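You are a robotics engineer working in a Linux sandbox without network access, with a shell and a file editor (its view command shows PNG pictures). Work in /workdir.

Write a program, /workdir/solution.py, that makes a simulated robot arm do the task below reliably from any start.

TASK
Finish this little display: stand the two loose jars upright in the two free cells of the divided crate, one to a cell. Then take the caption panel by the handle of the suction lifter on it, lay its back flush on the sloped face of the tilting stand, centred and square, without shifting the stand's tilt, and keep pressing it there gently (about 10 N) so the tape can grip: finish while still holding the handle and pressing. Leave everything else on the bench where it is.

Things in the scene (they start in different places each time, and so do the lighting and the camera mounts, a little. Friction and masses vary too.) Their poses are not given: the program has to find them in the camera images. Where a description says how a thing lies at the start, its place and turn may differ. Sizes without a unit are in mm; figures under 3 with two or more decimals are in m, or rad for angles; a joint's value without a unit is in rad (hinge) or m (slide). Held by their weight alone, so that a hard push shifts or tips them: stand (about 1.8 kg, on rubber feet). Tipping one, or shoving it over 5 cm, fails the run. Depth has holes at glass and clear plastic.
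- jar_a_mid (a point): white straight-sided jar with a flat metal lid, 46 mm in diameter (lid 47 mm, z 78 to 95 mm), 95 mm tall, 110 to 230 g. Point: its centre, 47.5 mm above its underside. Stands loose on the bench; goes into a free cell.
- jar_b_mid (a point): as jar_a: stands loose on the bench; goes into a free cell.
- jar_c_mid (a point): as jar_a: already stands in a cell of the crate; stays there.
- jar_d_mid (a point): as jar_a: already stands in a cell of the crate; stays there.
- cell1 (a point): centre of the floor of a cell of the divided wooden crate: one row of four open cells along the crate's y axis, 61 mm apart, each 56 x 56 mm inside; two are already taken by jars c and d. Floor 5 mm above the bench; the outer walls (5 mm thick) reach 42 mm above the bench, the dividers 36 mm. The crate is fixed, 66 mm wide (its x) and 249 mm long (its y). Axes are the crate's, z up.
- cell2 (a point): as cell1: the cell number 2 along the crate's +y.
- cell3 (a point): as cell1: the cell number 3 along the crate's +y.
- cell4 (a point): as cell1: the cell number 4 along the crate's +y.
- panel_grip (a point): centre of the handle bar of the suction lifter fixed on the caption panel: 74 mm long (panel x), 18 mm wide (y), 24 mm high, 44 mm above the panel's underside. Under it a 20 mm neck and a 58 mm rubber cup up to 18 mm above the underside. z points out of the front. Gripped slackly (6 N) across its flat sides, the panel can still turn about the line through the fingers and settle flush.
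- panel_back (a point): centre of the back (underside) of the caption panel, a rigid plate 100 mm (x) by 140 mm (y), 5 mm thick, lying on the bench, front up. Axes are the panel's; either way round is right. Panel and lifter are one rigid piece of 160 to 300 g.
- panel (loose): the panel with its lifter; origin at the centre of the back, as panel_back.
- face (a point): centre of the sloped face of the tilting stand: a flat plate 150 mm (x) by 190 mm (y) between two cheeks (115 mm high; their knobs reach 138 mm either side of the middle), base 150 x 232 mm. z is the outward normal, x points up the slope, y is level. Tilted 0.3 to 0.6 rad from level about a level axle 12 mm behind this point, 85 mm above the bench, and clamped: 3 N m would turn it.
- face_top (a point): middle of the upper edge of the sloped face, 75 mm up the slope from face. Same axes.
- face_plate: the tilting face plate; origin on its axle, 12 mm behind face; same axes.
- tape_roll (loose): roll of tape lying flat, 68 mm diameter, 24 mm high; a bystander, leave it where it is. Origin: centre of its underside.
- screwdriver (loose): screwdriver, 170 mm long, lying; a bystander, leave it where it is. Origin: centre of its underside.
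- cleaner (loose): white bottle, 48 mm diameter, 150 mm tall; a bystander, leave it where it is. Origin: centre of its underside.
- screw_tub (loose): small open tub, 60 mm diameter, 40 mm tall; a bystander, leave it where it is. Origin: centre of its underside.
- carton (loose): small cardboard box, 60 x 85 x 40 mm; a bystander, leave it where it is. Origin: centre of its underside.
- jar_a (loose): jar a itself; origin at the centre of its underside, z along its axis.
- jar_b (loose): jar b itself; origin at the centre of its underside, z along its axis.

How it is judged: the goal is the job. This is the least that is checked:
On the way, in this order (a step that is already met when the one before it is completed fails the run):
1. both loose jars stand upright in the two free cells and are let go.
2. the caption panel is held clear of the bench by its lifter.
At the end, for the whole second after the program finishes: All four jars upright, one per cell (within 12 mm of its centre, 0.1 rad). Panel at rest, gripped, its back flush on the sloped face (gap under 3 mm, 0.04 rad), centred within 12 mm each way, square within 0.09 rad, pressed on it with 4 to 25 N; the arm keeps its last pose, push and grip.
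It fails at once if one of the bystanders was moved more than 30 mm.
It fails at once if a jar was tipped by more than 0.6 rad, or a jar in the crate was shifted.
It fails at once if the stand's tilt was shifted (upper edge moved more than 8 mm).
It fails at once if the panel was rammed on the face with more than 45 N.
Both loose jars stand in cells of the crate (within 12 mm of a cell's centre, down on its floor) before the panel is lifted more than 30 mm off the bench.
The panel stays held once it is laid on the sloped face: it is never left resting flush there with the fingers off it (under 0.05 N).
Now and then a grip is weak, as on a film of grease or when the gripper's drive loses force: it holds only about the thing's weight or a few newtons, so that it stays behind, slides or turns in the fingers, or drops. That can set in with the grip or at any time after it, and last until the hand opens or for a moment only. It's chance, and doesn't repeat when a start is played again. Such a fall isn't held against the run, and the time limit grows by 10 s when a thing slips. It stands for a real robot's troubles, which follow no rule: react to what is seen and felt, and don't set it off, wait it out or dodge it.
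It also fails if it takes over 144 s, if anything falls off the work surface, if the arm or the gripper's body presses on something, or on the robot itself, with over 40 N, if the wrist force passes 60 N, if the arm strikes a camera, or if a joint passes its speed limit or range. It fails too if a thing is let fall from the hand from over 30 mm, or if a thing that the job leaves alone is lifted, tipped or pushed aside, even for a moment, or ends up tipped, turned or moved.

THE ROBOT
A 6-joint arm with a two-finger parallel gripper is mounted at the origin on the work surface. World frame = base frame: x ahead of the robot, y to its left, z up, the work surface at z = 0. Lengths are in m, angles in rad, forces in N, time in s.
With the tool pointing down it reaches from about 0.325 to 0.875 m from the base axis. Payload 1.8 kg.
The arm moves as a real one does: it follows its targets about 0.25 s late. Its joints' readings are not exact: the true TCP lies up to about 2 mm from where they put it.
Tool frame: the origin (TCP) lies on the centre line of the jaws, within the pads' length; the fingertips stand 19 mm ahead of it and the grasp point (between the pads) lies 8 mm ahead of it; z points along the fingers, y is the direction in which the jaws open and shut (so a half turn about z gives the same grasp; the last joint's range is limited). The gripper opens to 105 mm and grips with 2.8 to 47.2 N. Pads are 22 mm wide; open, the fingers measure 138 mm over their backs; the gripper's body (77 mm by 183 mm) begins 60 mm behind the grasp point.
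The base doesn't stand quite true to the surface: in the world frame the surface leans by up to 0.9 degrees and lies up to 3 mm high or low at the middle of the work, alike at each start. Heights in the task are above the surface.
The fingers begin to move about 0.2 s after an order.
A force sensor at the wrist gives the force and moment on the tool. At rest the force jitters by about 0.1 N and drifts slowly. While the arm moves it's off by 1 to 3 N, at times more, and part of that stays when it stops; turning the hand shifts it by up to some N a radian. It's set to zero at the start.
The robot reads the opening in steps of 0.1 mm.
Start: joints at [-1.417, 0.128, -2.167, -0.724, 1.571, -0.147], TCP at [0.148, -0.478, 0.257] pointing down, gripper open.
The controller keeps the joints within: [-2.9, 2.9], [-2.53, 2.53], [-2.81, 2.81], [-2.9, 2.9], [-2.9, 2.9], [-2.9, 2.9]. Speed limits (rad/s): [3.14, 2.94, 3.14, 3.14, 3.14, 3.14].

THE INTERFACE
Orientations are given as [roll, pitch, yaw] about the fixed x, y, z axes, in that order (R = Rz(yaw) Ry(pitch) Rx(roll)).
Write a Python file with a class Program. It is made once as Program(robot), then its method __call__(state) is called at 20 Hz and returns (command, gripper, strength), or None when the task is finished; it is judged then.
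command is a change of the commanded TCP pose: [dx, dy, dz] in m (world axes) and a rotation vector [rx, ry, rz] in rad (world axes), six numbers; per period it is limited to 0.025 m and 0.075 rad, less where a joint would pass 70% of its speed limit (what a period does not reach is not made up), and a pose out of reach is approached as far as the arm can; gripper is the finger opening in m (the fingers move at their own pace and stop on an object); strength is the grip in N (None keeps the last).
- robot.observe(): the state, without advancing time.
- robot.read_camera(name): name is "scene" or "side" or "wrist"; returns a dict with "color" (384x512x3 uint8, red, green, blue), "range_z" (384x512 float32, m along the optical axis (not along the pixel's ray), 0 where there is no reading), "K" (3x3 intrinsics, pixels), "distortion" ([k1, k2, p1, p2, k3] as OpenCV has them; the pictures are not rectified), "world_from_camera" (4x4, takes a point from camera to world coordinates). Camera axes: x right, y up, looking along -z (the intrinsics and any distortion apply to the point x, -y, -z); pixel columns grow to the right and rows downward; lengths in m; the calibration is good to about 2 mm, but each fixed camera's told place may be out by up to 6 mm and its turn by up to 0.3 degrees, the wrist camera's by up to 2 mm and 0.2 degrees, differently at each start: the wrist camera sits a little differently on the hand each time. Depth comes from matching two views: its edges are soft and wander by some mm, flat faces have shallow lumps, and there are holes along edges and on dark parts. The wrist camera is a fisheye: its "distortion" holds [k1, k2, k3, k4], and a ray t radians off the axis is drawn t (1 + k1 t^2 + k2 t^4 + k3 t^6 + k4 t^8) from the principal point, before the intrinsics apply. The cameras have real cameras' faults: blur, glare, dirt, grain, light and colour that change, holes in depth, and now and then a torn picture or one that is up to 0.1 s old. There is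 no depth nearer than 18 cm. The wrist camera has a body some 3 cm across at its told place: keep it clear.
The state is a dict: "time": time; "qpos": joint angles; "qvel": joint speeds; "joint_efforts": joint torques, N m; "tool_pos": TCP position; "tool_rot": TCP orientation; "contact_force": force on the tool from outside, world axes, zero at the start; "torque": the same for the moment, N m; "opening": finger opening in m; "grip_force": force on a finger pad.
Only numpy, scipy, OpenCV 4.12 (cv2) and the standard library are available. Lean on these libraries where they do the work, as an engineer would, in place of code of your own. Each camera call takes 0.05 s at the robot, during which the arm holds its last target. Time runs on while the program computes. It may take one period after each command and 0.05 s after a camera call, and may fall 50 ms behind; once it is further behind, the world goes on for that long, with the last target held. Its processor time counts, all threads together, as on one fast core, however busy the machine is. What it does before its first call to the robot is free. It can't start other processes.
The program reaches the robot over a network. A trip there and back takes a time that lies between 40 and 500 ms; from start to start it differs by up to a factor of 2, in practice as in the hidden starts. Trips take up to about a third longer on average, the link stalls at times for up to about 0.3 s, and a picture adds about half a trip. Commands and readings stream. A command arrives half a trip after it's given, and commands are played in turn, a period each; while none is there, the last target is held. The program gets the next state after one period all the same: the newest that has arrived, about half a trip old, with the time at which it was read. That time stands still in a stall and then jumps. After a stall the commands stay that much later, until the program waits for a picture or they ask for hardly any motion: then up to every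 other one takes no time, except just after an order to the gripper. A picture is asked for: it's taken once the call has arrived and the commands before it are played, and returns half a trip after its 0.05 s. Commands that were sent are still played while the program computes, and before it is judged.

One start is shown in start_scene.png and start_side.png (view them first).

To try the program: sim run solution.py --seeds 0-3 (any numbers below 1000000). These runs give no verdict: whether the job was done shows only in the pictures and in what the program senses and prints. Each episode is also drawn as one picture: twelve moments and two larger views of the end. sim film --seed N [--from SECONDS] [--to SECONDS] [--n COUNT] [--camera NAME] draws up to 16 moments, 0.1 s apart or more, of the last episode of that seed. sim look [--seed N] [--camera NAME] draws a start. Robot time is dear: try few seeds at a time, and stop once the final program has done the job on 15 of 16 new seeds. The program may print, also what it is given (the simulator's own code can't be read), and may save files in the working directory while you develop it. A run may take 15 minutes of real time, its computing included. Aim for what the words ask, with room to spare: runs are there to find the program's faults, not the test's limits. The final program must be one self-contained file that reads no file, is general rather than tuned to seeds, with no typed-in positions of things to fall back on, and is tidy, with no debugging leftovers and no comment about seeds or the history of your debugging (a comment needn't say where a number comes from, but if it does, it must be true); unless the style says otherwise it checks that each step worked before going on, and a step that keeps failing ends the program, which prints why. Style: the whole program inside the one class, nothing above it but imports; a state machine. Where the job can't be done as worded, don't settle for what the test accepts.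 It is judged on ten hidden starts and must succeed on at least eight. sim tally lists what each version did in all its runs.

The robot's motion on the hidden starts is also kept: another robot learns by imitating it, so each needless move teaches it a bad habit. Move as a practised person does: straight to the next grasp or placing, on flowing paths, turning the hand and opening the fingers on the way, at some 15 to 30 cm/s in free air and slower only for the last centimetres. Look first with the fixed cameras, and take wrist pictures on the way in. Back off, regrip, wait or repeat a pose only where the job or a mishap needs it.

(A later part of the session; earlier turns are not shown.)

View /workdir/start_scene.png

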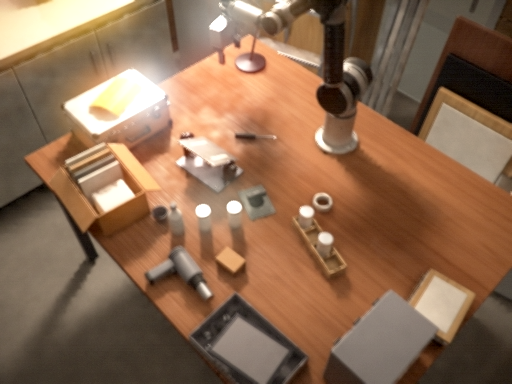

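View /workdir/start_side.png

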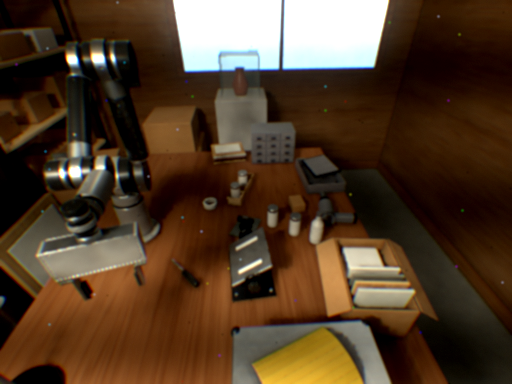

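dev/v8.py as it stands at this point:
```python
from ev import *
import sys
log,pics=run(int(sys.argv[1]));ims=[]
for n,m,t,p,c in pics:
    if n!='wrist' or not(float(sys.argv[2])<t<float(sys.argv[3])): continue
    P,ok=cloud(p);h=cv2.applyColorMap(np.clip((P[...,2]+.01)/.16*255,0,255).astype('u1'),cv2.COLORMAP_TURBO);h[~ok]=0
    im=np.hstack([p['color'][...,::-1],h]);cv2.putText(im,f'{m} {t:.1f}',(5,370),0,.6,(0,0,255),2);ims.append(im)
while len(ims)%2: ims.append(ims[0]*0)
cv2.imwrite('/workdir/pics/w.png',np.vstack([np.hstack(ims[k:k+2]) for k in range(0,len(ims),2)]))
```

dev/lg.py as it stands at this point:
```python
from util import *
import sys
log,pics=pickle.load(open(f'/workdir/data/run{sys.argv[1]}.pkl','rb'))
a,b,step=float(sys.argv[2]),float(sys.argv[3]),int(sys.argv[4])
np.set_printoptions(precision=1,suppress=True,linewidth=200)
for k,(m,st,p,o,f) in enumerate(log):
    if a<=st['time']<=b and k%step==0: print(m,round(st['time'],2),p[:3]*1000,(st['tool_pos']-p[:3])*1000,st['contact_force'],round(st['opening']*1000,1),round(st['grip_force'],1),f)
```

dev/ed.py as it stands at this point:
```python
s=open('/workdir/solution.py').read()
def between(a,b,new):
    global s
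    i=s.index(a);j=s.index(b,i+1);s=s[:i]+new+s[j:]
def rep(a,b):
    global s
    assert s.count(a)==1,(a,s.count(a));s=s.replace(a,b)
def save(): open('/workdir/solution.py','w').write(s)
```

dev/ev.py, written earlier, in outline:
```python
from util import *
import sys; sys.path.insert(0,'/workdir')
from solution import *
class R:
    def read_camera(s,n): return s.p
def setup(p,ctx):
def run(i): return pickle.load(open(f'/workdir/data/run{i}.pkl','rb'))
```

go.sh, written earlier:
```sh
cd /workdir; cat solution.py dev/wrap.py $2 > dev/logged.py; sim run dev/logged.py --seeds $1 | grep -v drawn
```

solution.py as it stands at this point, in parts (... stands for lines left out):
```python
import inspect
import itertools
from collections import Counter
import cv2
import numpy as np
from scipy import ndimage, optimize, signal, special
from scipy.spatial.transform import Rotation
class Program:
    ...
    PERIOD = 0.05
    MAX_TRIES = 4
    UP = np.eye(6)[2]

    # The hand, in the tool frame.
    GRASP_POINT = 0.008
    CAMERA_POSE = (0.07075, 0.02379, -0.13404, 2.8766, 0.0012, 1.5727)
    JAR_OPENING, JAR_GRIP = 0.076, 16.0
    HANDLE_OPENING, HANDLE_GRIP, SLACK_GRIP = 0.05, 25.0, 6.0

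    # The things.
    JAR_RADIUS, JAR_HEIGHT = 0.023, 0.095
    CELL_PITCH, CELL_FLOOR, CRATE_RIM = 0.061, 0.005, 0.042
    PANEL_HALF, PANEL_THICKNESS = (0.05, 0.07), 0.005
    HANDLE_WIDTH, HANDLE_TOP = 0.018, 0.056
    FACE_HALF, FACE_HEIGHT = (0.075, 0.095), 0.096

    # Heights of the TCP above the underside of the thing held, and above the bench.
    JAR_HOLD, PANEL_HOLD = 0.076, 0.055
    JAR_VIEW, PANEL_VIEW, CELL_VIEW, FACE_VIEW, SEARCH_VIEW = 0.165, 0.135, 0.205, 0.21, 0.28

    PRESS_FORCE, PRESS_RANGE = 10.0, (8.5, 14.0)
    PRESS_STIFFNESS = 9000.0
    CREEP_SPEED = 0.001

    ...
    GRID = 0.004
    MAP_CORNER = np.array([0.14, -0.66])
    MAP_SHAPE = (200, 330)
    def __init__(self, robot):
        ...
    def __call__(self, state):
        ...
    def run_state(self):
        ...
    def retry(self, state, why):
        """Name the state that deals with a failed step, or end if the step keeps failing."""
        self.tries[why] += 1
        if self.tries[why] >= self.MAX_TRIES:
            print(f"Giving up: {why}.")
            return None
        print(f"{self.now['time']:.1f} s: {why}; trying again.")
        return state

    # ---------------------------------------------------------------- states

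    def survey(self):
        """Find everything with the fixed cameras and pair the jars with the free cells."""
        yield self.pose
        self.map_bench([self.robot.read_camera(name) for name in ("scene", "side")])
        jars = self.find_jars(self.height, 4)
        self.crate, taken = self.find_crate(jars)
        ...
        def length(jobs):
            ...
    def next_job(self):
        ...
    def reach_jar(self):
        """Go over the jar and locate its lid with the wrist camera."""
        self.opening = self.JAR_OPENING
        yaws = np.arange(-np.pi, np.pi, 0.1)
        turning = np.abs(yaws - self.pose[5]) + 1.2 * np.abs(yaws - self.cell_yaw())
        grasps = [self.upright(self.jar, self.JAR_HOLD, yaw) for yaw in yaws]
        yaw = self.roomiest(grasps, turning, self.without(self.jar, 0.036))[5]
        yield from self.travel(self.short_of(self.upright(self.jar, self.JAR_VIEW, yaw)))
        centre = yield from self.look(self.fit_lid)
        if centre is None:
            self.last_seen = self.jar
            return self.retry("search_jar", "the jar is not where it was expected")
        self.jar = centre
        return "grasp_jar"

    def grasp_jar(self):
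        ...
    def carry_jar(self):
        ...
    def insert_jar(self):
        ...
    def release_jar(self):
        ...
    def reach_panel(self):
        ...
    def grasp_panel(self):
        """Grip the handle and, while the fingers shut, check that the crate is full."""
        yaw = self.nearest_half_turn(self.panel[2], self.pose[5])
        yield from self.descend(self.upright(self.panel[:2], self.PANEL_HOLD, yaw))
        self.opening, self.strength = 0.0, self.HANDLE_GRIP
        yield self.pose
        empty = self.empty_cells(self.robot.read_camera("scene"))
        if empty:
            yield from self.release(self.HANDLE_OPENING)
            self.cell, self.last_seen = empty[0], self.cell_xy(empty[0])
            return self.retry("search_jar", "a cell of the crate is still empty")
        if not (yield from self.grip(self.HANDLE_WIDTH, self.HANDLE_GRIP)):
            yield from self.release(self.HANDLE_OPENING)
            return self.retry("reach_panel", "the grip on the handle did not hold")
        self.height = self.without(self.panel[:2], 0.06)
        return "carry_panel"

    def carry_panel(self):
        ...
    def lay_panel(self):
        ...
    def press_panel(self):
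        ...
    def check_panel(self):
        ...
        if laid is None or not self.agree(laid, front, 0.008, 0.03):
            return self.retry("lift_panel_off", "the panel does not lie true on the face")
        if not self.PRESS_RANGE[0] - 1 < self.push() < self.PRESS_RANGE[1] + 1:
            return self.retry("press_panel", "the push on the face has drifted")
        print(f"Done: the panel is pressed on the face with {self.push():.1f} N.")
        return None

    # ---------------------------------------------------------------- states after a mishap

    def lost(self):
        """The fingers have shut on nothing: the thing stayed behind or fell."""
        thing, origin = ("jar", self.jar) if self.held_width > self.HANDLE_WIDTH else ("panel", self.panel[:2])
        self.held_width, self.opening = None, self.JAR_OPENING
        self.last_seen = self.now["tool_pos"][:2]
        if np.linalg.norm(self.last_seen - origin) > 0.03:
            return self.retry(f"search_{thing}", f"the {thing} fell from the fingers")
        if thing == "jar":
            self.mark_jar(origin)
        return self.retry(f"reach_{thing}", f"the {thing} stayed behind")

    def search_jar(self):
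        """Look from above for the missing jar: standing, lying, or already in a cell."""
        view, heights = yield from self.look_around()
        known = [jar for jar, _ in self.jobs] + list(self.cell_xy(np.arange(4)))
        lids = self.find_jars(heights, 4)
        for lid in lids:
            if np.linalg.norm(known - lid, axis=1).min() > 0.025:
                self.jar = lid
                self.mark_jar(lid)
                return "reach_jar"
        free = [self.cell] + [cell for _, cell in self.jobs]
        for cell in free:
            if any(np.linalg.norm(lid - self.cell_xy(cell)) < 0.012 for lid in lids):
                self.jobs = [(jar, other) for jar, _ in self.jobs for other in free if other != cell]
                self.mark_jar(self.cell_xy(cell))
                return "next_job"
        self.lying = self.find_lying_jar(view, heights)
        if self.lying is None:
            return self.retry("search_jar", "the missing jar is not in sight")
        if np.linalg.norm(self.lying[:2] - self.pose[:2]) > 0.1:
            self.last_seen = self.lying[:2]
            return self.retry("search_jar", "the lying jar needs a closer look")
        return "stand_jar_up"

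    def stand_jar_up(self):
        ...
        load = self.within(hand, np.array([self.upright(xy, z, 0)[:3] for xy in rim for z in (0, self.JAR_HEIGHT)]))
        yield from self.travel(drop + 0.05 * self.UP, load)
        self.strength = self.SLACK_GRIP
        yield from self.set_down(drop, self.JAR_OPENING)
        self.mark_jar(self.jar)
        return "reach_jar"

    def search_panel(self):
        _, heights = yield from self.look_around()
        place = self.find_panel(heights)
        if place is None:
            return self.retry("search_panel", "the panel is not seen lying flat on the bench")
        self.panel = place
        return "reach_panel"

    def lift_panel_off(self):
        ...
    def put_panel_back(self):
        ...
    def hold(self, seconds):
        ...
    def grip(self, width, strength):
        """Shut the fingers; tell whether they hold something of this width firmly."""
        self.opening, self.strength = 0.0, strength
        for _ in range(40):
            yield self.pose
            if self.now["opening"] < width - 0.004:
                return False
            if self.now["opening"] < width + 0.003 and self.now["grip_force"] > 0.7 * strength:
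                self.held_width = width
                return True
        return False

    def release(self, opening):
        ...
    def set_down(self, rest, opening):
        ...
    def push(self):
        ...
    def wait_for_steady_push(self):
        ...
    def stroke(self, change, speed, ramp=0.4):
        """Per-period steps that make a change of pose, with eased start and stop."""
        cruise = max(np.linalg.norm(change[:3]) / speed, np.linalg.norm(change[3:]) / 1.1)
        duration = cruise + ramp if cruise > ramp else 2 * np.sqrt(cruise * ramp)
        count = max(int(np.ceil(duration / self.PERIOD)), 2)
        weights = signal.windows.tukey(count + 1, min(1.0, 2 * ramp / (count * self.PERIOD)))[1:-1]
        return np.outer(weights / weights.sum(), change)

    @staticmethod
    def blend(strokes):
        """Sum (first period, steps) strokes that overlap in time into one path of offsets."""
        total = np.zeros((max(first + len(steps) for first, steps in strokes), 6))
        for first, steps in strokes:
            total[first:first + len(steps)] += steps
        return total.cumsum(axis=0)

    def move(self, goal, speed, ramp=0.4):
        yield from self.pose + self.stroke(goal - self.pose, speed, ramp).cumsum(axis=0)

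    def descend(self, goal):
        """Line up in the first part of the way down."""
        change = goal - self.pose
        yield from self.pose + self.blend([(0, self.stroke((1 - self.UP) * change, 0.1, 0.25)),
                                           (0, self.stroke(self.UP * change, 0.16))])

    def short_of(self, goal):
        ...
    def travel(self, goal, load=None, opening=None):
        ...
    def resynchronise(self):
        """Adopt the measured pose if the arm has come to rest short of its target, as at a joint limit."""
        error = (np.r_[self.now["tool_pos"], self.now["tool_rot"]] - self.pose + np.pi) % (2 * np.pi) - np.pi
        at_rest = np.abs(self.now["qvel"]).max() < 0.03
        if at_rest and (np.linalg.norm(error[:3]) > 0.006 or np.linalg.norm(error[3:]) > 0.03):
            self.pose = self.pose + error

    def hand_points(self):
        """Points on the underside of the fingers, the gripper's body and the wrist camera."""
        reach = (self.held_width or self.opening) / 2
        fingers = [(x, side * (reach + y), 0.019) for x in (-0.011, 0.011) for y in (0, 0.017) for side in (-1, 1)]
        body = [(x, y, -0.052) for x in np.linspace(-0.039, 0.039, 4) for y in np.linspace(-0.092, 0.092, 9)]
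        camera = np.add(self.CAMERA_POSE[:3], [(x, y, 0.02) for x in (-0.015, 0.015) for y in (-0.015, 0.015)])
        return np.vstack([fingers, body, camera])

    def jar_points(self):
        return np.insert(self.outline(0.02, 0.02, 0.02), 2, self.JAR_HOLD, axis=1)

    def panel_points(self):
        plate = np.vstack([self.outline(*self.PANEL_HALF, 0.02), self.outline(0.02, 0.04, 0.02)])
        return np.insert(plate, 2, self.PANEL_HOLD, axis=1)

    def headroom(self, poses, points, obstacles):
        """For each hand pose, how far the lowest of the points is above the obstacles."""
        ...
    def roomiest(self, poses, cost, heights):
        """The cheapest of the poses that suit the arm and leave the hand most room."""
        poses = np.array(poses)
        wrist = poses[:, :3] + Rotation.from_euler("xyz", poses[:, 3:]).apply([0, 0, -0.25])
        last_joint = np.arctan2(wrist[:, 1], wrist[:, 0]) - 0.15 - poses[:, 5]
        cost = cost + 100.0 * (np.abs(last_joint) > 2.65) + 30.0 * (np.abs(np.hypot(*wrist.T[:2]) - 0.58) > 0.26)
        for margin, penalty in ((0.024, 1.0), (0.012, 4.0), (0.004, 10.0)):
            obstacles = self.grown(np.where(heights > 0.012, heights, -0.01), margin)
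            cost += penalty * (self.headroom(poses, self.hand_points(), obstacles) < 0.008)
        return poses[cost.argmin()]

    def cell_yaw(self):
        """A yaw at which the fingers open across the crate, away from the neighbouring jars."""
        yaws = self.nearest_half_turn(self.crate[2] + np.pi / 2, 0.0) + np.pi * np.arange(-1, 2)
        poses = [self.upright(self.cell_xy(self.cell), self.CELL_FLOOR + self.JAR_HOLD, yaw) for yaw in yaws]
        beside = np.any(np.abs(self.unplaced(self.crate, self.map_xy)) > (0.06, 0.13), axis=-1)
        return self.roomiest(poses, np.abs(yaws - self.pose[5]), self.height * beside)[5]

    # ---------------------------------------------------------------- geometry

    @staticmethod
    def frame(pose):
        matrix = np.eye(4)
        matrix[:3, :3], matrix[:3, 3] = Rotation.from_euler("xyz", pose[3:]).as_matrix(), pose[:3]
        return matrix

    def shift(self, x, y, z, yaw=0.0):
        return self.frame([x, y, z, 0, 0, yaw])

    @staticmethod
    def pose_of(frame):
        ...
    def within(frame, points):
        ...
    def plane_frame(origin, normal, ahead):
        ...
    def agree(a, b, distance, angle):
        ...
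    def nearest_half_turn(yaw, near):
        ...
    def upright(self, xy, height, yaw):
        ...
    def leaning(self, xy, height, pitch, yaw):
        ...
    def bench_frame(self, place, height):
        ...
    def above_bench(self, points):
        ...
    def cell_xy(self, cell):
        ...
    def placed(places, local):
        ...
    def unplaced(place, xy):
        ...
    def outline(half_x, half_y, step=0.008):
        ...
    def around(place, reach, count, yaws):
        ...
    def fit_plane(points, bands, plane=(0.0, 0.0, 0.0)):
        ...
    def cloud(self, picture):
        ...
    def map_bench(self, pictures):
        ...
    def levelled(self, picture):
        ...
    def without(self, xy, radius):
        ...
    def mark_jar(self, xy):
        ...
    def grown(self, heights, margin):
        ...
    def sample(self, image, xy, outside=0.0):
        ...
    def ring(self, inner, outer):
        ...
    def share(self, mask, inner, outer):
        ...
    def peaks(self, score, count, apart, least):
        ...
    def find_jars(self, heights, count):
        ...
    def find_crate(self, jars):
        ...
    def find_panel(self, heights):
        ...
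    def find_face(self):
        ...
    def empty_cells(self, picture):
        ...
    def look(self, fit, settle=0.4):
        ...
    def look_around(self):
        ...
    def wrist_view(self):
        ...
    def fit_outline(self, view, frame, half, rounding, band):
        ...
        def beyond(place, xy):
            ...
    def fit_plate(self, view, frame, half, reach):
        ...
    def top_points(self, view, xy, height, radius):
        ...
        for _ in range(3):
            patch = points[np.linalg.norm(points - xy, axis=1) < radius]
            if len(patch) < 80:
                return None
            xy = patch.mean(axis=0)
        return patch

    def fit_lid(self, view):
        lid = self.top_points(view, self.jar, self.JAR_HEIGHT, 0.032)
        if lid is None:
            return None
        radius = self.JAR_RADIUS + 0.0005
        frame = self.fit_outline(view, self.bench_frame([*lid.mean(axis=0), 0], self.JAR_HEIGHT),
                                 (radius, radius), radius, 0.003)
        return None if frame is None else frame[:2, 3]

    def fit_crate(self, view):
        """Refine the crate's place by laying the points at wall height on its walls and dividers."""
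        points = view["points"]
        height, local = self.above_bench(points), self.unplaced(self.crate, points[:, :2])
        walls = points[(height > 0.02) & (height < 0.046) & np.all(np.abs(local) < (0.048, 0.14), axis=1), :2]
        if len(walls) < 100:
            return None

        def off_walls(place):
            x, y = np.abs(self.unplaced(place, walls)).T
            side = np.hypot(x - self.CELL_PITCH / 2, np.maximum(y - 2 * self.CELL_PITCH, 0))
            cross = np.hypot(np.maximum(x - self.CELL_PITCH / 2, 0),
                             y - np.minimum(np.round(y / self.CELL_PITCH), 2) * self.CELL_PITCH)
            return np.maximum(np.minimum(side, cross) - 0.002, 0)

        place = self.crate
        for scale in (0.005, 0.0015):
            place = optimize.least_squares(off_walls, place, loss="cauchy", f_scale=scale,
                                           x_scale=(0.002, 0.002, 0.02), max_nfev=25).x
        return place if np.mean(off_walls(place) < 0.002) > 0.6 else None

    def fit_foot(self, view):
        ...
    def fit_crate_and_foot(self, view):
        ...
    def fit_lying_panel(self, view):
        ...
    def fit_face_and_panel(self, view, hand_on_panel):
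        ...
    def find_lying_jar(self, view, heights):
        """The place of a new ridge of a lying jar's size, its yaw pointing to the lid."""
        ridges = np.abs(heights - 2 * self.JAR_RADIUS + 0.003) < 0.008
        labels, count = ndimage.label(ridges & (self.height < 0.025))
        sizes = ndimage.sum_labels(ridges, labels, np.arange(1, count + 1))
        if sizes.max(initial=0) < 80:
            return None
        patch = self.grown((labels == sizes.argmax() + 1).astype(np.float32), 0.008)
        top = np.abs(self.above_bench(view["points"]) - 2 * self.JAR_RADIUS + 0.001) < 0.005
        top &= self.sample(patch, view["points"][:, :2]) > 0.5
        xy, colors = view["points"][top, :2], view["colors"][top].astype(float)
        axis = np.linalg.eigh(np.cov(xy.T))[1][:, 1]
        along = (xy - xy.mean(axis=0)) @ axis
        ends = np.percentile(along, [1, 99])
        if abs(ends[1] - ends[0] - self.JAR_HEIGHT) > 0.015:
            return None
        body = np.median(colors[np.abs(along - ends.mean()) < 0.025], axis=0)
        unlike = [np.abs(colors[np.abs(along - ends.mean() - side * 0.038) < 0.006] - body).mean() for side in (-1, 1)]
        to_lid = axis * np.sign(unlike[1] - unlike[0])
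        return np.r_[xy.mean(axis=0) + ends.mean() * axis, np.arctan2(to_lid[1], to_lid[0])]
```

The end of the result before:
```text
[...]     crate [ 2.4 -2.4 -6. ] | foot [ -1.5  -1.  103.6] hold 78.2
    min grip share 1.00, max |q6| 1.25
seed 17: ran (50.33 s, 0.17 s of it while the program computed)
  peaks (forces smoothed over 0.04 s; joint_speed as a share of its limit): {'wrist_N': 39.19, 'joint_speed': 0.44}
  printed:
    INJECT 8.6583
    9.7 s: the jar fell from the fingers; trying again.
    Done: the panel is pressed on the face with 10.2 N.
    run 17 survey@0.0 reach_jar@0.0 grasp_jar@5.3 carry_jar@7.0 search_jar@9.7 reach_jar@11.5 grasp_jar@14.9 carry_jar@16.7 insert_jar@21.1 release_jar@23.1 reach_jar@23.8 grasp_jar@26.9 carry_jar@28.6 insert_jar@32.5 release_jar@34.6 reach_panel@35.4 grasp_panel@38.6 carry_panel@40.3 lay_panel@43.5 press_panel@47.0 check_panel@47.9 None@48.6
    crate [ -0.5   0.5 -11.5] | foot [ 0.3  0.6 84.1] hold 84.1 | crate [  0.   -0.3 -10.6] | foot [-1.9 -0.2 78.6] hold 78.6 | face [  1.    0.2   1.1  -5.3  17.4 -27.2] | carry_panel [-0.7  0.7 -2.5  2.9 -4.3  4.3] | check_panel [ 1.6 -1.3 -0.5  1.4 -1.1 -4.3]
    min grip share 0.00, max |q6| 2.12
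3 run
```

```bash
cd /workdir; ls -t pics | head -4; sim film --seed 15 --from 8.3 --to 19.9 --n 16 --camera wrist; cd dev; python3 v8.py 17 9 17; cp ../pics/w.png ../pics/w17.png;  python3 v8.py 16 8 20; python3 lg.py 17 14 18 3
```

View /workdir/pics/w.png

View /workdir/pics/w17.png

```text
film_32_17.png
film_32_16.png
film_32_15.png
film_29_9.png
picture: /workdir/pics/part_1_15.png
reach_jar 14.11 [785.3 -94.1 164. ] [-7.8  6.3 37.8] [ 0.7 -1.1 -0. ] 76.0 0.0 16.0
reach_jar 14.26 [785.3 -94.1 164. ] [-2.8  0.3 17.4] [-0.1  0.2  0. ] 76.0 0.0 16.0
grasp_jar 15.05 [785.9 -98.9 160.1] [0.6 4.  6.6] [0.6 0.2 0.1] 76.0 0.0 16.0
grasp_jar 15.2 [ 787.6 -111.5  143.9] [-1.9 16.8 21.5] [0.2 0.1 0.1] 76.0 0.0 16.0
grasp_jar 15.35 [ 788.7 -119.8  120.5] [-3.2 25.1 44.6] [0.3 0.1 0.1] 76.0 0.0 16.0
grasp_jar 15.5 [ 788.8 -120.2   97.1] [-3.3 25.5 67.9] [0.3 0.1 0. ] 76.0 0.0 16.0
grasp_jar 15.66 [ 788.8 -120.2   80.9] [-3.2 23.8 81.8] [0.4 0.4 0.3] 76.0 0.0 16.0
grasp_jar 15.81 [ 788.8 -120.2   77. ] [-3.6 15.2 73.6] [1.  0.1 0.6] 76.0 0.0 16.0
grasp_jar 15.96 [ 788.8 -120.2   77. ] [-2.6  5.1 53.5] [ 1.7  0.4 -0.7] 76.0 0.0 16.0
grasp_jar 16.11 [ 788.8 -120.2   77. ] [-1.2  0.7 32. ] [ 0.2 -0.2 -0.5] 76.0 0.0 16.0
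grasp_jar 16.26 [ 788.8 -120.2   77. ] [-0.4 -0.1 13.6] [ 0.5  0.1 -1.3] 76.0 0.0 16.0
grasp_jar 16.41 [ 788.8 -120.2   77. ] [ 2.5 -0.8  8.2] [-1.3  1.3 15.1] 76.0 0.0 16.0
grasp_jar 16.56 [ 788.8 -120.2   77. ] [ 3.8 -1.1  8.3] [-1.9  1.7 16.9] 64.2 0.0 16.0
carry_jar 16.7 [ 788.8 -120.2   78.8] [ 4.  -1.1  6.2] [-2.5  3.5 20.6] 47.8 16.0 16.0
carry_jar 16.86 [ 788.8 -120.2   92.9] [ 4.1 -1.1 -7.9] [-4.6  2.8 20.2] 47.8 16.0 16.0
carry_jar 17.01 [ 788.8 -120.2  119.5] [  4.   -1.1 -34.4] [-4.5  2.7 20.2] 47.8 16.0 16.0
carry_jar 17.16 [ 788.8 -120.2  147.7] [  4.   -1.1 -62.7] [-4.6  2.8 20.3] 47.8 16.0 16.0
carry_jar 17.3 [ 788.8 -120.2  176. ] [  4.1  -1.1 -90.9] [-4.6  2.8 20.3] 47.8 16.0 16.0
carry_jar 17.46 [ 788.8 -120.2  203.9] [   2.7   -0.9 -118.7] [ 1.7 -0.7  1.7] 47.8 16.0 16.0
carry_jar 17.61 [ 787.5 -118.2  223.2] [   0.1   -1.9 -126.1] [-0.7  0.  -2.7] 47.8 16.0 16.0
carry_jar 17.75 [ 777.1 -101.9  227.8] [  11.2  -18.4 -101.4] [ 0.9  0.2 -1.5] 47.8 16.0 16.0
carry_jar 17.91 [757.7 -71.4 227.8] [ 31.2 -49.1 -70.8] [ 0.1  0.6 -2.5] 47.8 16.0 16.0
```

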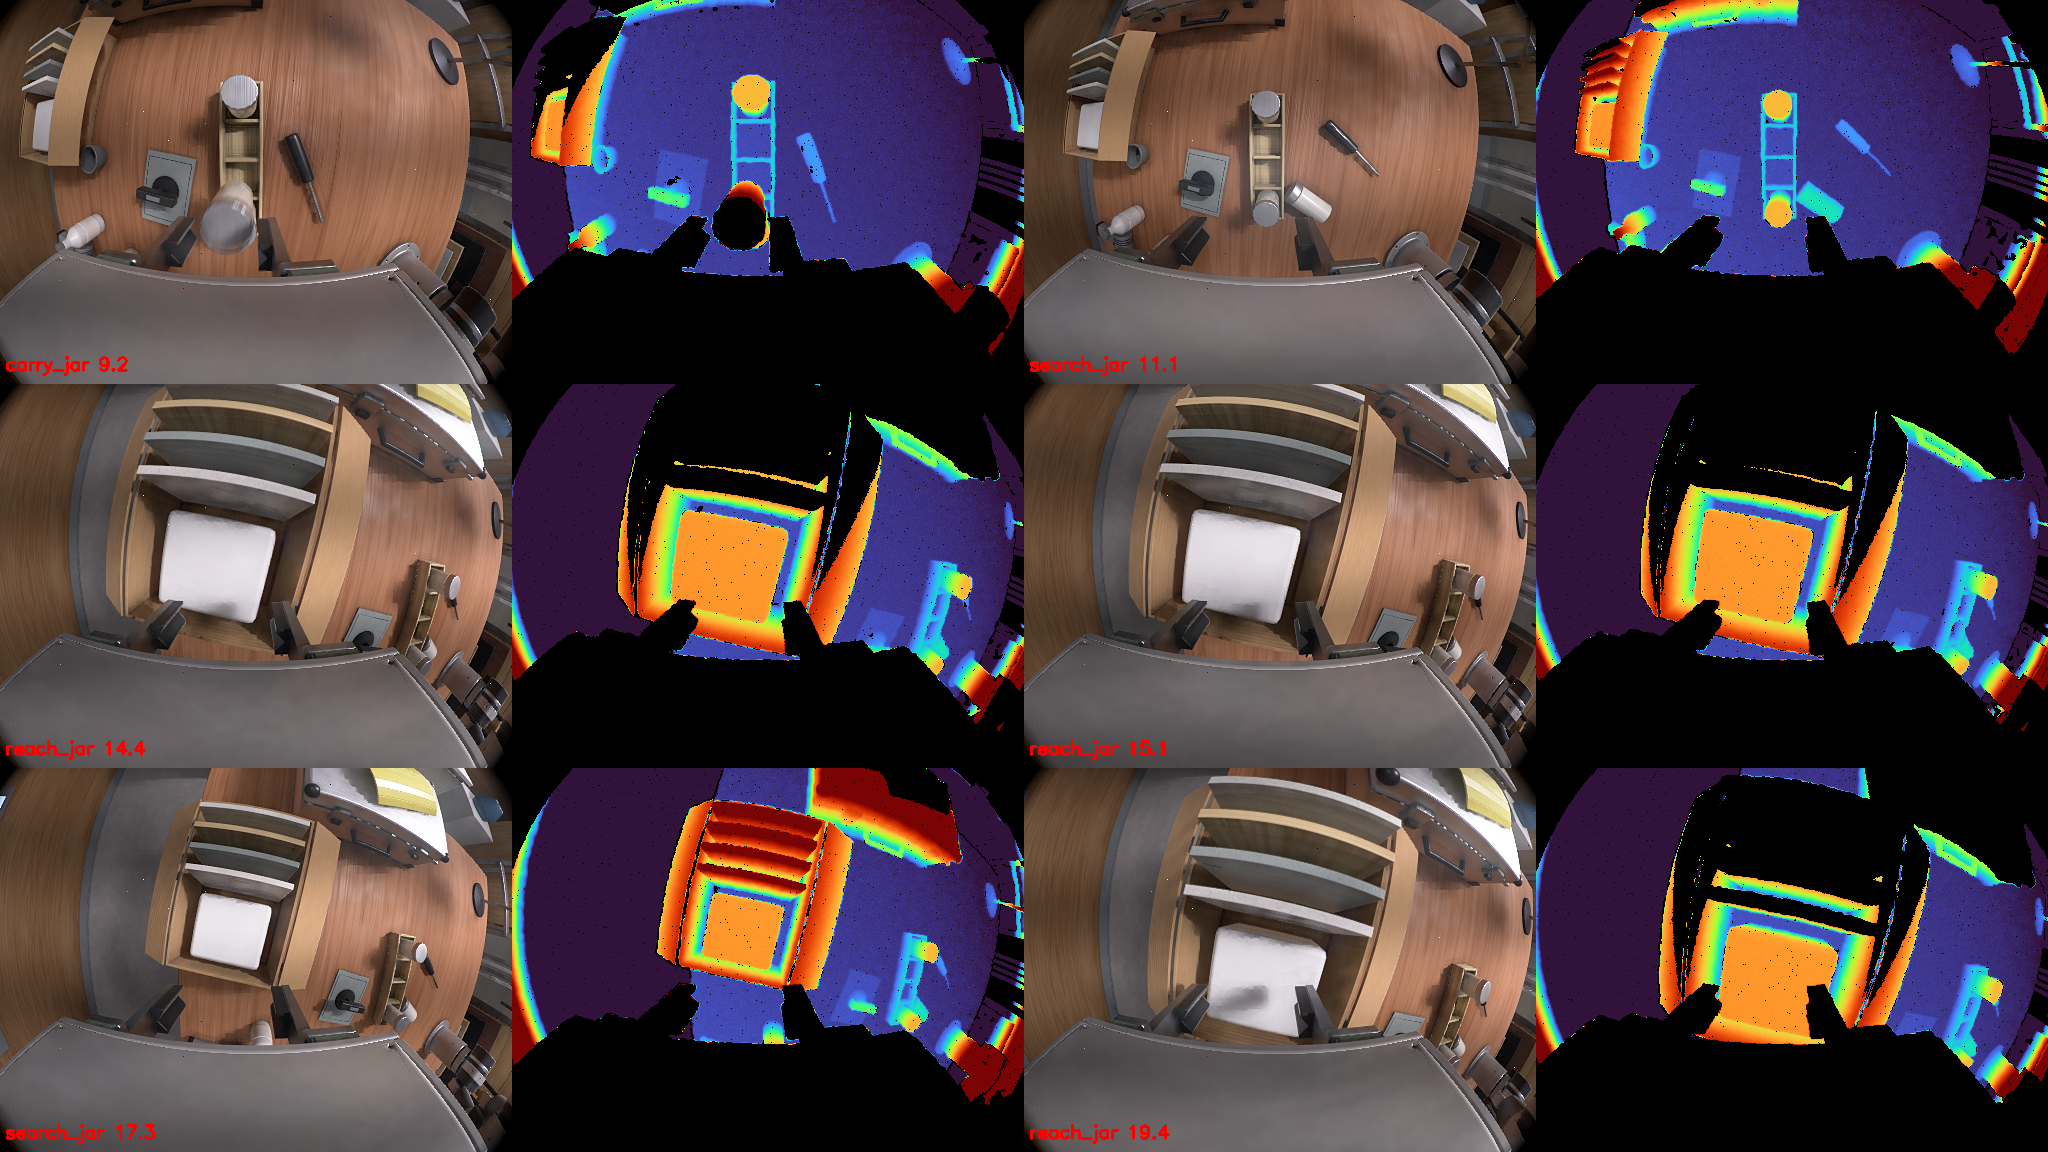

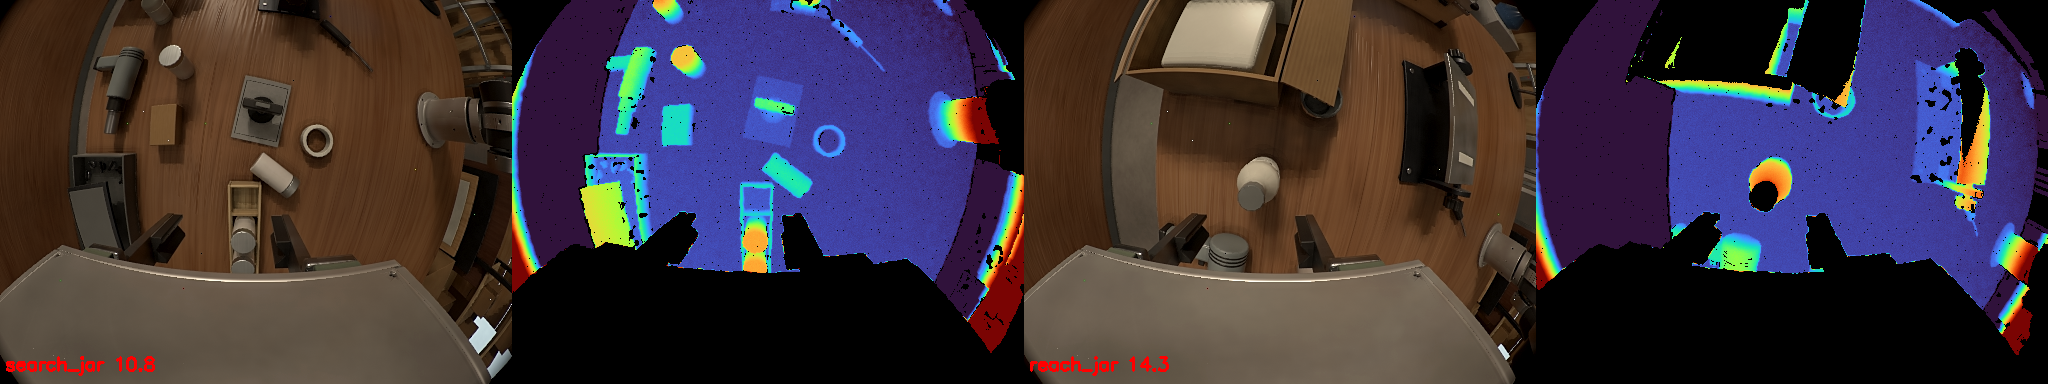

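```bash
cd /workdir/dev; python3 - <<'E'
from ed import *
between('    def search_jar','        self.lying =','''    def search_jar(self):
        """Look from above for the missing jar: already in a cell, standing, or lying."""
        view, heights = yield from self.look_around()
        free = [self.cell] + [cell for _, cell in self.jobs]
        for cell in free:
            lid = self.fit_lid(view, self.cell_xy(cell), self.CELL_FLOOR)
            if lid is not None and np.linalg.norm(lid - self.cell_xy(cell)) < 0.008:
                self.jobs = [(jar, other) for jar, _ in self.jobs for other in free if other != cell]
                self.mark_jar(lid)
                return "next_job"
        others = [jar for jar, _ in self.jobs] + list(self.cell_xy(np.arange(4)))
        for xy in self.find_jars(heights, 6):
            lid = self.fit_lid(view, xy)
            if lid is not None and np.linalg.norm(others - lid, axis=1).min() > 0.03:
                self.jar = lid
                self.mark_jar(lid)
                return "reach_jar"
''')
between('    def fit_lid','    def fit_crate(','''    def fit_lid(self, view, xy, floor=0.0):
        """The centre of a lid near xy: a full, flat disc of the right size with nothing above it."""
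        top, radius = floor + self.JAR_HEIGHT, self.JAR_RADIUS + 0.0005
        lid = self.top_points(view, xy, top, 0.032)
        if lid is None:
            return None
        frame = self.fit_outline(view, self.bench_frame([*lid.mean(axis=0), 0], top), (radius, radius), radius, 0.003)
        if frame is None:
            return None
        points = self.within(frame, view["points"])
        middle = points[(np.linalg.norm(points[:, :2], axis=1) < 0.014) & (points[:, 2] > -0.02), 2]
        return frame[:2, 3] if len(middle) > 40 and np.mean(np.abs(middle) < 0.003) > 0.85 else None

''')
rep('self.look(self.fit_lid)','self.look(lambda view: self.fit_lid(view, self.jar))')
rep('''        change = goal - self.pose
        yield from self.pose + self.blend([(0, self.stroke((1''','''        change, self.free_force = goal - self.pose, self.now["contact_force"]
        yield from self.pose + self.blend([(0, self.stroke((1''')
rep('''hold something of this width firmly."""''','''hold something of this width firmly, without a collision."""''')
rep('''            if self.now["opening"] < width - 0.004:
''','''            if self.now["opening"] < width - 0.004 or np.linalg.norm(self.now["contact_force"] - self.free_force) > 16:
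''')
save()
E
cat > ev3.py <<'E'
from ev import *
for i in range(18):
    log,pics=run(i);o=[]
    for n,m,t,p,c in pics:
        if m=='reach_jar':
            P=setup(p,c);v=P.wrist_view();r=P.fit_lid(v,c['jar']);o.append(None if r is None else ((r-c['jar'])*1000).round().tolist())
        if m=='search_jar':
            P=setup(p,c);v=P.wrist_view()
            cells=np.round((v["points"][:,:2]-P.MAP_CORNER)/P.GRID).astype(int);on=np.all((cells>=0)&(cells<P.MAP_SHAPE),axis=1);h=np.zeros(P.MAP_SHAPE,'f');np.maximum.at(h,tuple(cells[on].T),P.above_bench(v['points'][on]));h=cv2.medianBlur(h,3)
            print('  search',[(xy.round(2).tolist(),P.fit_lid(v,xy) is not None) for xy in P.find_jars(h,6)],[P.fit_lid(v,P.cell_xy(k),.005) is not None for k in range(4)],P.find_lying_jar(v,h))
    print(i,o)
E
python3 ev3.py; cd ..;  bash dev/go.sh 15-17 dev/f_drop.py
```

```text
0 [[5.0, -3.0], [3.0, -0.0]]
1 [[-2.0, -3.0], [-2.0, -2.0]]
2 [[2.0, 1.0], [-1.0, 0.0]]
3 [[4.0, 2.0], [4.0, 3.0]]
4 [[1.0, -1.0], [6.0, 1.0]]
5 [[-4.0, 1.0], [-8.0, 1.0]]
6 [[1.0, -2.0], [1.0, 2.0]]
7 [[10.0, -4.0], [8.0, -3.0]]
8 [[-2.0, 5.0], [-1.0, 7.0]]
9 [[3.0, -10.0], [3.0, -7.0]]
10 [[6.0, -3.0], [3.0, -9.0]]
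11 [[1.0, 2.0], [1.0, 3.0]]
12 [[4.0, 9.0], [5.0, 4.0]]
13 [[0.0, 0.0], [2.0, 2.0]]
14 [[1.0, -4.0], [3.0, -1.0]]
15 [[5.0, -3.0], [3.0, -10.0]]
  search [([0.42, -0.14], False), ([0.44, -0.32], False), ([0.84, -0.26], False), ([0.83, -0.33], False)] [True, False, False, True] None
  search [([0.44, -0.32], False), ([0.44, -0.14], False), ([0.9, -0.33], False), ([0.82, -0.32], False)] [True, False, False, False] None
  search [([0.44, -0.32], False), ([0.9, -0.33], False)] [True, False, False, False] None
  search [([0.44, -0.32], False), ([0.9, -0.34], False), ([0.82, -0.32], False)] [True, False, False, False] None
16 [[-1.0, -0.0], None, None, None, None, None, None, None, None]
  search [([0.68, 0.05], True), ([0.5, 0.37], False), ([0.5, 0.43], False), ([0.78, -0.1], False)] [False, True, True, False] [0.5 0.3 2.6]
17 [[2.0, -4.0], None, [2.0, -2.0]]
seed 15: stopped at 15.67 s: the arm or the gripper's body pressed on something with over 40 N (gripper body/arm wrist3 on jar_d_c1) (15.67 s, 0.15 s of it while the program computed)
  peaks (forces smoothed over 0.04 s; joint_speed as a share of its limit): {'wrist_N': 42.72, 'joint_speed': 0.59}
  printed:
    INJECT 8.2667
    9.1 s: the jar fell from the fingers; trying again.
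    10.9 s: the lying jar needs a closer look; trying again.
seed 16: stopped at 17.33 s: the force at the wrist passed 60 N (17.33 s, 0.15 s of it while the program computed)
  peaks (forces smoothed over 0.04 s; joint_speed as a share of its limit): {'wrist_N': 61.17, 'joint_speed': 0.28}
  printed:
    INJECT 8.7833
    9.9 s: the jar fell from the fingers; trying again.
    11.8 s: the lying jar needs a closer look; trying again.
seed 17: stopped at 14.70 s: the force at the wrist passed 60 N (14.7 s, 0.16 s of it while the program computed)
  peaks (forces smoothed over 0.04 s; joint_speed as a share of its limit): {'wrist_N': 60.4, 'joint_speed': 0.66}
  printed:
    INJECT 8.6417
    9.6 s: the jar fell from the fingers; trying again.
3 run
```

```bash
cd /workdir; ls -t pics | head -3; python3 - <<'E'
import cv2,glob,os,numpy as np
f=sorted(glob.glob('pics/film_*'),key=os.path.getmtime)[-3:];print(f)
cv2.imwrite('pics/w.png',np.vstack([cv2.imread(x)[675:] for x in sorted(f)]))
E
```

View /workdir/pics/w.png

```text
film_35_17.png
film_35_16.png
film_35_15.png
['pics/film_35_15.png', 'pics/film_35_16.png', 'pics/film_35_17.png']
```

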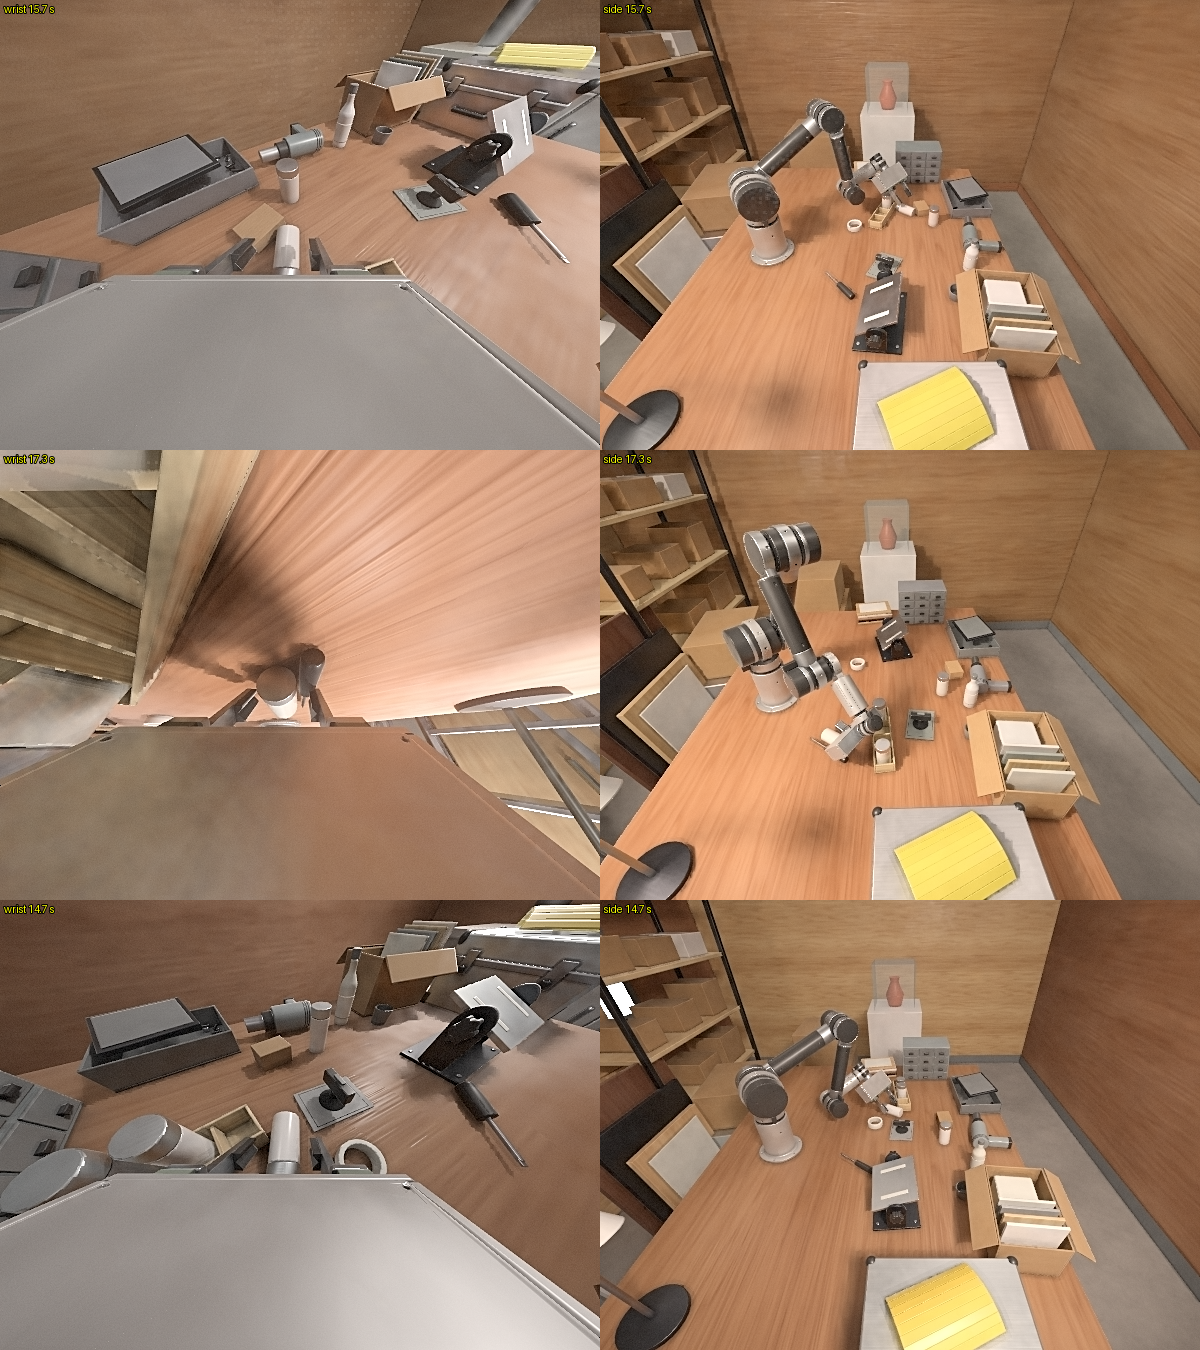

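```bash
cd /workdir/dev; python3 - <<'E'
from ed import *
between('        if np.linalg.norm(self.lying[:2]','    def search_panel','''        if np.linalg.norm(self.lying[:2] - self.pose[:2]) > 0.15:
            self.last_seen = self.lying[:2]
            return self.retry("search_jar", "the lying jar needs a closer look")
        return "fetch_lying_jar"

    def fetch_lying_jar(self):
        """Take the lying jar from above and lay it where the hand has room to turn it."""
        grasps = np.array([self.leaning(self.lying[:2], self.LYING_HOLD, pitch, self.lying[2] + np.pi * turns)
                           for pitch in (0, -0.3, 0.3) for turns in range(-2, 3)])
        self.opening = self.NARROW_OPENING
        grasp = self.roomiest(grasps, 0.3 * np.abs(grasps[:, 5] - self.pose[5]) + np.abs(grasps[:, 4]), self.height)
        spot = self.turning_spot(grasp[5])
        if spot is None or self.headroom(grasp[None], self.hand_points(), self.grown(self.height, 0.004))[0] < 0.002:
            return self.give_up("there is no room to stand the fallen jar up")
        yield from self.travel(grasp + 0.09 * self.UP)
        yield from self.descend(grasp)
        if not (yield from self.grip(2 * self.JAR_RADIUS, self.HANDLE_GRIP)):
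            yield from self.release(self.NARROW_OPENING)
            return self.retry("search_jar", "the grip on the lying jar did not hold")
        rest = self.leaning(spot[:2], self.LYING_HOLD, grasp[4], spot[2])
        yield from self.travel(rest + 0.05 * self.UP, self.lying_jar_points())
        yield from self.set_down(rest, self.NARROW_OPENING)
        self.lying = np.r_[spot[:2], self.lying[2] + spot[2] - grasp[5]]
        self.jar = self.last_seen = spot[:2]
        return "stand_jar_up"

    def stand_jar_up(self):
        """Regrip with the hand leaning over the lid, and swing it a quarter turn to the other side."""
        yaw = self.pose[5]
        lean = np.pi / 4 * np.sign(np.cos(self.lying[2] - yaw))
        yield from self.descend(self.leaning(self.jar, self.LYING_HOLD, lean, yaw))
        if not (yield from self.grip(2 * self.JAR_RADIUS, self.HANDLE_GRIP)):
            yield from self.release(self.NARROW_OPENING)
            return self.retry("search_jar", "the grip on the lying jar did not hold")
        rest = self.leaning(self.jar, self.JAR_HEIGHT / 2 - 0.002, -lean, yaw)
        yield from self.travel(rest + 0.03 * self.UP)
        self.strength = self.SLACK_GRIP
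        yield from self.set_down(rest, self.JAR_OPENING)
        self.mark_jar(self.jar)
        return "reach_jar"

''')
rep('''        if self.tries[why] >= self.MAX_TRIES:
            print(f"Giving up: {why}.")
            return None
''','''        if self.tries[why] >= self.MAX_TRIES:
            return self.give_up(why)
''')
rep('''    # ---------------------------------------------------------------- states
''','''    @staticmethod
    def give_up(why):
        print(f"Giving up: {why}.")

    # ---------------------------------------------------------------- states
''')
rep('JAR_OPENING, JAR_GRIP = 0.076, 16.0','JAR_OPENING, NARROW_OPENING, JAR_GRIP = 0.076, 0.062, 16.0')
rep('JAR_HOLD, PANEL_HOLD = 0.076, 0.055','JAR_HOLD, PANEL_HOLD, LYING_HOLD = 0.076, 0.055, 0.024')
between('    def hand_points','    def jar_points','''    def hand_points(self):
        """Points on the fingers, the gripper's body, the wrist and the wrist camera."""
        reach = (self.held_width or self.opening) / 2
        fingers = [(x, side * (reach + y), 0.019) for x in (-0.011, 0.011) for y in (0, 0.017) for side in (-1, 1)]
        body = itertools.product(np.linspace(-0.039, 0.039, 4), np.linspace(-0.092, 0.092, 9), (-0.052, -0.11))
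        wrist = itertools.product((-0.05, 0.05), (-0.03, 0.0, 0.03), (-0.16, -0.2, -0.24))
        camera = np.add(self.CAMERA_POSE[:3], [*itertools.product((-0.018, 0.018), repeat=3)])
        return np.vstack([fingers, *body, *wrist, camera])

''')
rep('''    def panel_points(''','''    def lying_jar_points(self):
        return np.insert(self.outline(self.JAR_HEIGHT / 2, self.JAR_RADIUS, 0.02), 2, 0.045, axis=1)

    def panel_points(''')
rep('''    def cell_yaw(''','''    def turning_spot(self, yaw):
        """The nearest free place, lying across the arm, where the hand can lean either way."""
        xy = self.map_xy[15::6, ::6].reshape(-1, 2)
        xy = xy[(np.abs(np.hypot(*xy.T) - 0.54) < 0.17) & (self.sample(self.grown(self.height, 0.07), xy, 1.0) < 0.012)]
        yaws = np.arctan2(xy[:, 1], xy[:, 0])
        yaws += np.pi / 2 * np.sign(yaw - yaws)
        obstacles, free = self.grown(self.height, 0.016), np.ones(len(xy), bool)
        for lean in (-np.pi / 4, 0, np.pi / 4):
            poses = np.array([self.leaning(spot, self.LYING_HOLD, lean, way) for spot, way in zip(xy, yaws)])
            free &= self.headroom(poses, self.hand_points()[8:], obstacles) > 0.01
        return min(np.c_[xy, yaws][free], key=lambda spot: np.linalg.norm(spot[:2] - self.pose[:2]), default=None)

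    def cell_yaw(''')
between('        ridges = np.abs','        patch = self.grown((labels','''        ridges = ndimage.binary_opening(np.abs(heights - 2 * self.JAR_RADIUS + 0.003) < 0.008, np.ones((4, 4)))
        labels, count = ndimage.label(ridges)
        sizes = ndimage.sum_labels(self.height < 0.025, labels, np.arange(1, count + 1))
        if sizes.max(initial=0) < 60:
            return None
''')
rep('astype(np.float32), 0.008)\n        top','astype(np.float32), 0.004)\n        top')
rep('''        wrist = poses[:, :3] + Rotation.from_euler("xyz", poses[:, 3:]).apply([0, 0, -0.25])
        last_joint = np.arctan2(wrist[:, 1], wrist[:, 0]) - 0.15 - poses[:, 5]
        cost = cost + 100.0 * (np.abs(last_joint) > 2.65) + 30.0 * (np.abs(np.hypot(*wrist.T[:2]) - 0.58) > 0.26)
''','''        last_joint = np.arctan2(poses[:, 1], poses[:, 0]) - 0.15 - poses[:, 5]
        cost = cost + 100.0 * (np.abs(last_joint) > 2.65)
''')
rep('''            obstacles = self.grown(np.where(heights > 0.012, heights, -0.01), margin)
            cost += penalty * (self.headroom(poses, self.hand_points(), obstacles) < 0.008)
''','''            cost += penalty * (self.headroom(poses, self.hand_points(), self.grown(heights, margin)) < 0.005)
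''')
rep('''        yield from self.travel(rest + 0.03 * self.UP)
''','''        clear = rest + 0.03 * self.UP
        yield from self.pose + self.blend([(0, self.stroke(self.UP * (clear - self.pose), 0.1)),
                                           (8, self.stroke((1 - self.UP) * (clear - self.pose), 0.1))])
''')
save()
E
python3 ev3.py | tail -8; cat > ev4.py <<'E'
from ev import *
import time
for i in range(12):
    d=load(i);P=survey(d['scene'],d['side']);P.opening=.062;P.pose=np.array([.55,.1,.3,0,0,0]);t=time.time();print(P.turning_spot(-1.5)*100,time.time()-t)
E
python3 ev4.py; cd ..; bash dev/go.sh 15-18 dev/f_drop.py
```

```text
15 [[5.0, -3.0], [3.0, -10.0]]
  search [([0.42, -0.14], False), ([0.44, -0.32], False), ([0.84, -0.26], False), ([0.83, -0.33], False)] [True, False, False, True] [ 0.3 -0.1 -0.5]
  search [([0.44, -0.32], False), ([0.44, -0.14], False), ([0.9, -0.33], False), ([0.82, -0.32], False)] [True, False, False, False] None
  search [([0.44, -0.32], False), ([0.9, -0.33], False)] [True, False, False, False] None
  search [([0.44, -0.32], False), ([0.9, -0.34], False), ([0.82, -0.32], False)] [True, False, False, False] None
16 [[-1.0, -0.0], None, None, None, None, None, None, None, None]
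  search [([0.68, 0.05], True), ([0.5, 0.37], False), ([0.5, 0.43], False), ([0.78, -0.1], False)] [False, True, True, False] [0.5 0.3 2.6]
17 [[2.0, -4.0], None, [2.0, -2.0]]
[  41.6   10.8 -131.7] 0.03621840476989746
[  48.8   10.8 -135.3] 0.034647464752197266
[ 20.   32.4 -55.3] 0.03356122970581055
[  58.4   15.6 -131. ] 0.03191494941711426
[  48.8   13.2 -130.7] 0.02835249900817871
[  36.8   10.8 -128.5] 0.036809444427490234
[  44.     1.2 -154.4] 0.03212714195251465
[  41.6    6.  -142.8] 0.030607938766479492
[ 32.   25.2 -90.4] 0.03292250633239746
[  60.8   34.8 -105.1] 0.024945974349975586
[  39.2   22.8 -104.4] 0.028547286987304688
[  39.2   -1.2 -160.1] 0.036087751388549805
seed 15: ran (22.01 s, 0.2 s of it while the program computed)
  peaks (forces smoothed over 0.04 s; joint_speed as a share of its limit): {'wrist_N': 6.81, 'joint_speed': 0.34}
  printed:
    INJECT 8.2667
    9.1 s: the jar fell from the fingers; trying again.
    11.0 s: the missing jar is not in sight; trying again.
    14.1 s: the missing jar is not in sight; trying again.
    17.3 s: the missing jar is not in sight; trying again.
    Giving up: the missing jar is not in sight.
    run 21 survey@0.0 reach_jar@0.0 grasp_jar@5.1 carry_jar@6.7 search_jar@9.1 None@20.4
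    
    min grip share 0.00, max |q6| 2.22
seed 16: ran (13.6 s, 0.23 s of it while the program computed)
  peaks (forces smoothed over 0.04 s; joint_speed as a share of its limit): {'wrist_N': 7.2, 'joint_speed': 0.21}
  printed:
    INJECT 8.9083
    10.0 s: the jar fell from the fingers; trying again.
    Giving up: there is no room to stand the fallen jar up.
    run 19 survey@0.0 reach_jar@0.0 grasp_jar@5.5 carry_jar@7.3 search_jar@10.0 None@11.9
    crate [ 2.5 -2.5 -6.4] | foot [ -1.6  -0.8 103.2] hold 78.2
    min grip share 1.00, max |q6| 1.25
seed 17: ran (13.31 s, 0.28 s of it while the program computed)
  peaks (forces smoothed over 0.04 s; joint_speed as a share of its limit): {'wrist_N': 7.13, 'joint_speed': 0.19}
  printed:
    INJECT 8.7667
    9.8 s: the jar fell from the fingers; trying again.
    Giving up: there is no room to stand the fallen jar up.
    run 18 survey@0.0 reach_jar@0.0 grasp_jar@5.3 carry_jar@7.1 search_jar@9.8 None@11.6
    
    min grip share 0.00, max |q6| 1.83
seed 18: ran (19.62 s, 0.27 s of it while the program computed)
  peaks (forces smoothed over 0.04 s; joint_speed as a share of its limit): {'wrist_N': 6.76, 'joint_speed': 0.34}
  printed:
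    INJECT 9.3917
    10.4 s: the jar fell from the fingers; trying again.
    12.3 s: the missing jar is not in sight; trying again.
    15.6 s: the lying jar needs a closer look; trying again.
    Giving up: there is no room to stand the fallen jar up.
    run 20 survey@0.0 reach_jar@0.0 grasp_jar@6.0 carry_jar@7.8 search_jar@10.4 None@17.9
    
    min grip share 0.00, max |q6| 1.82
4 run
```

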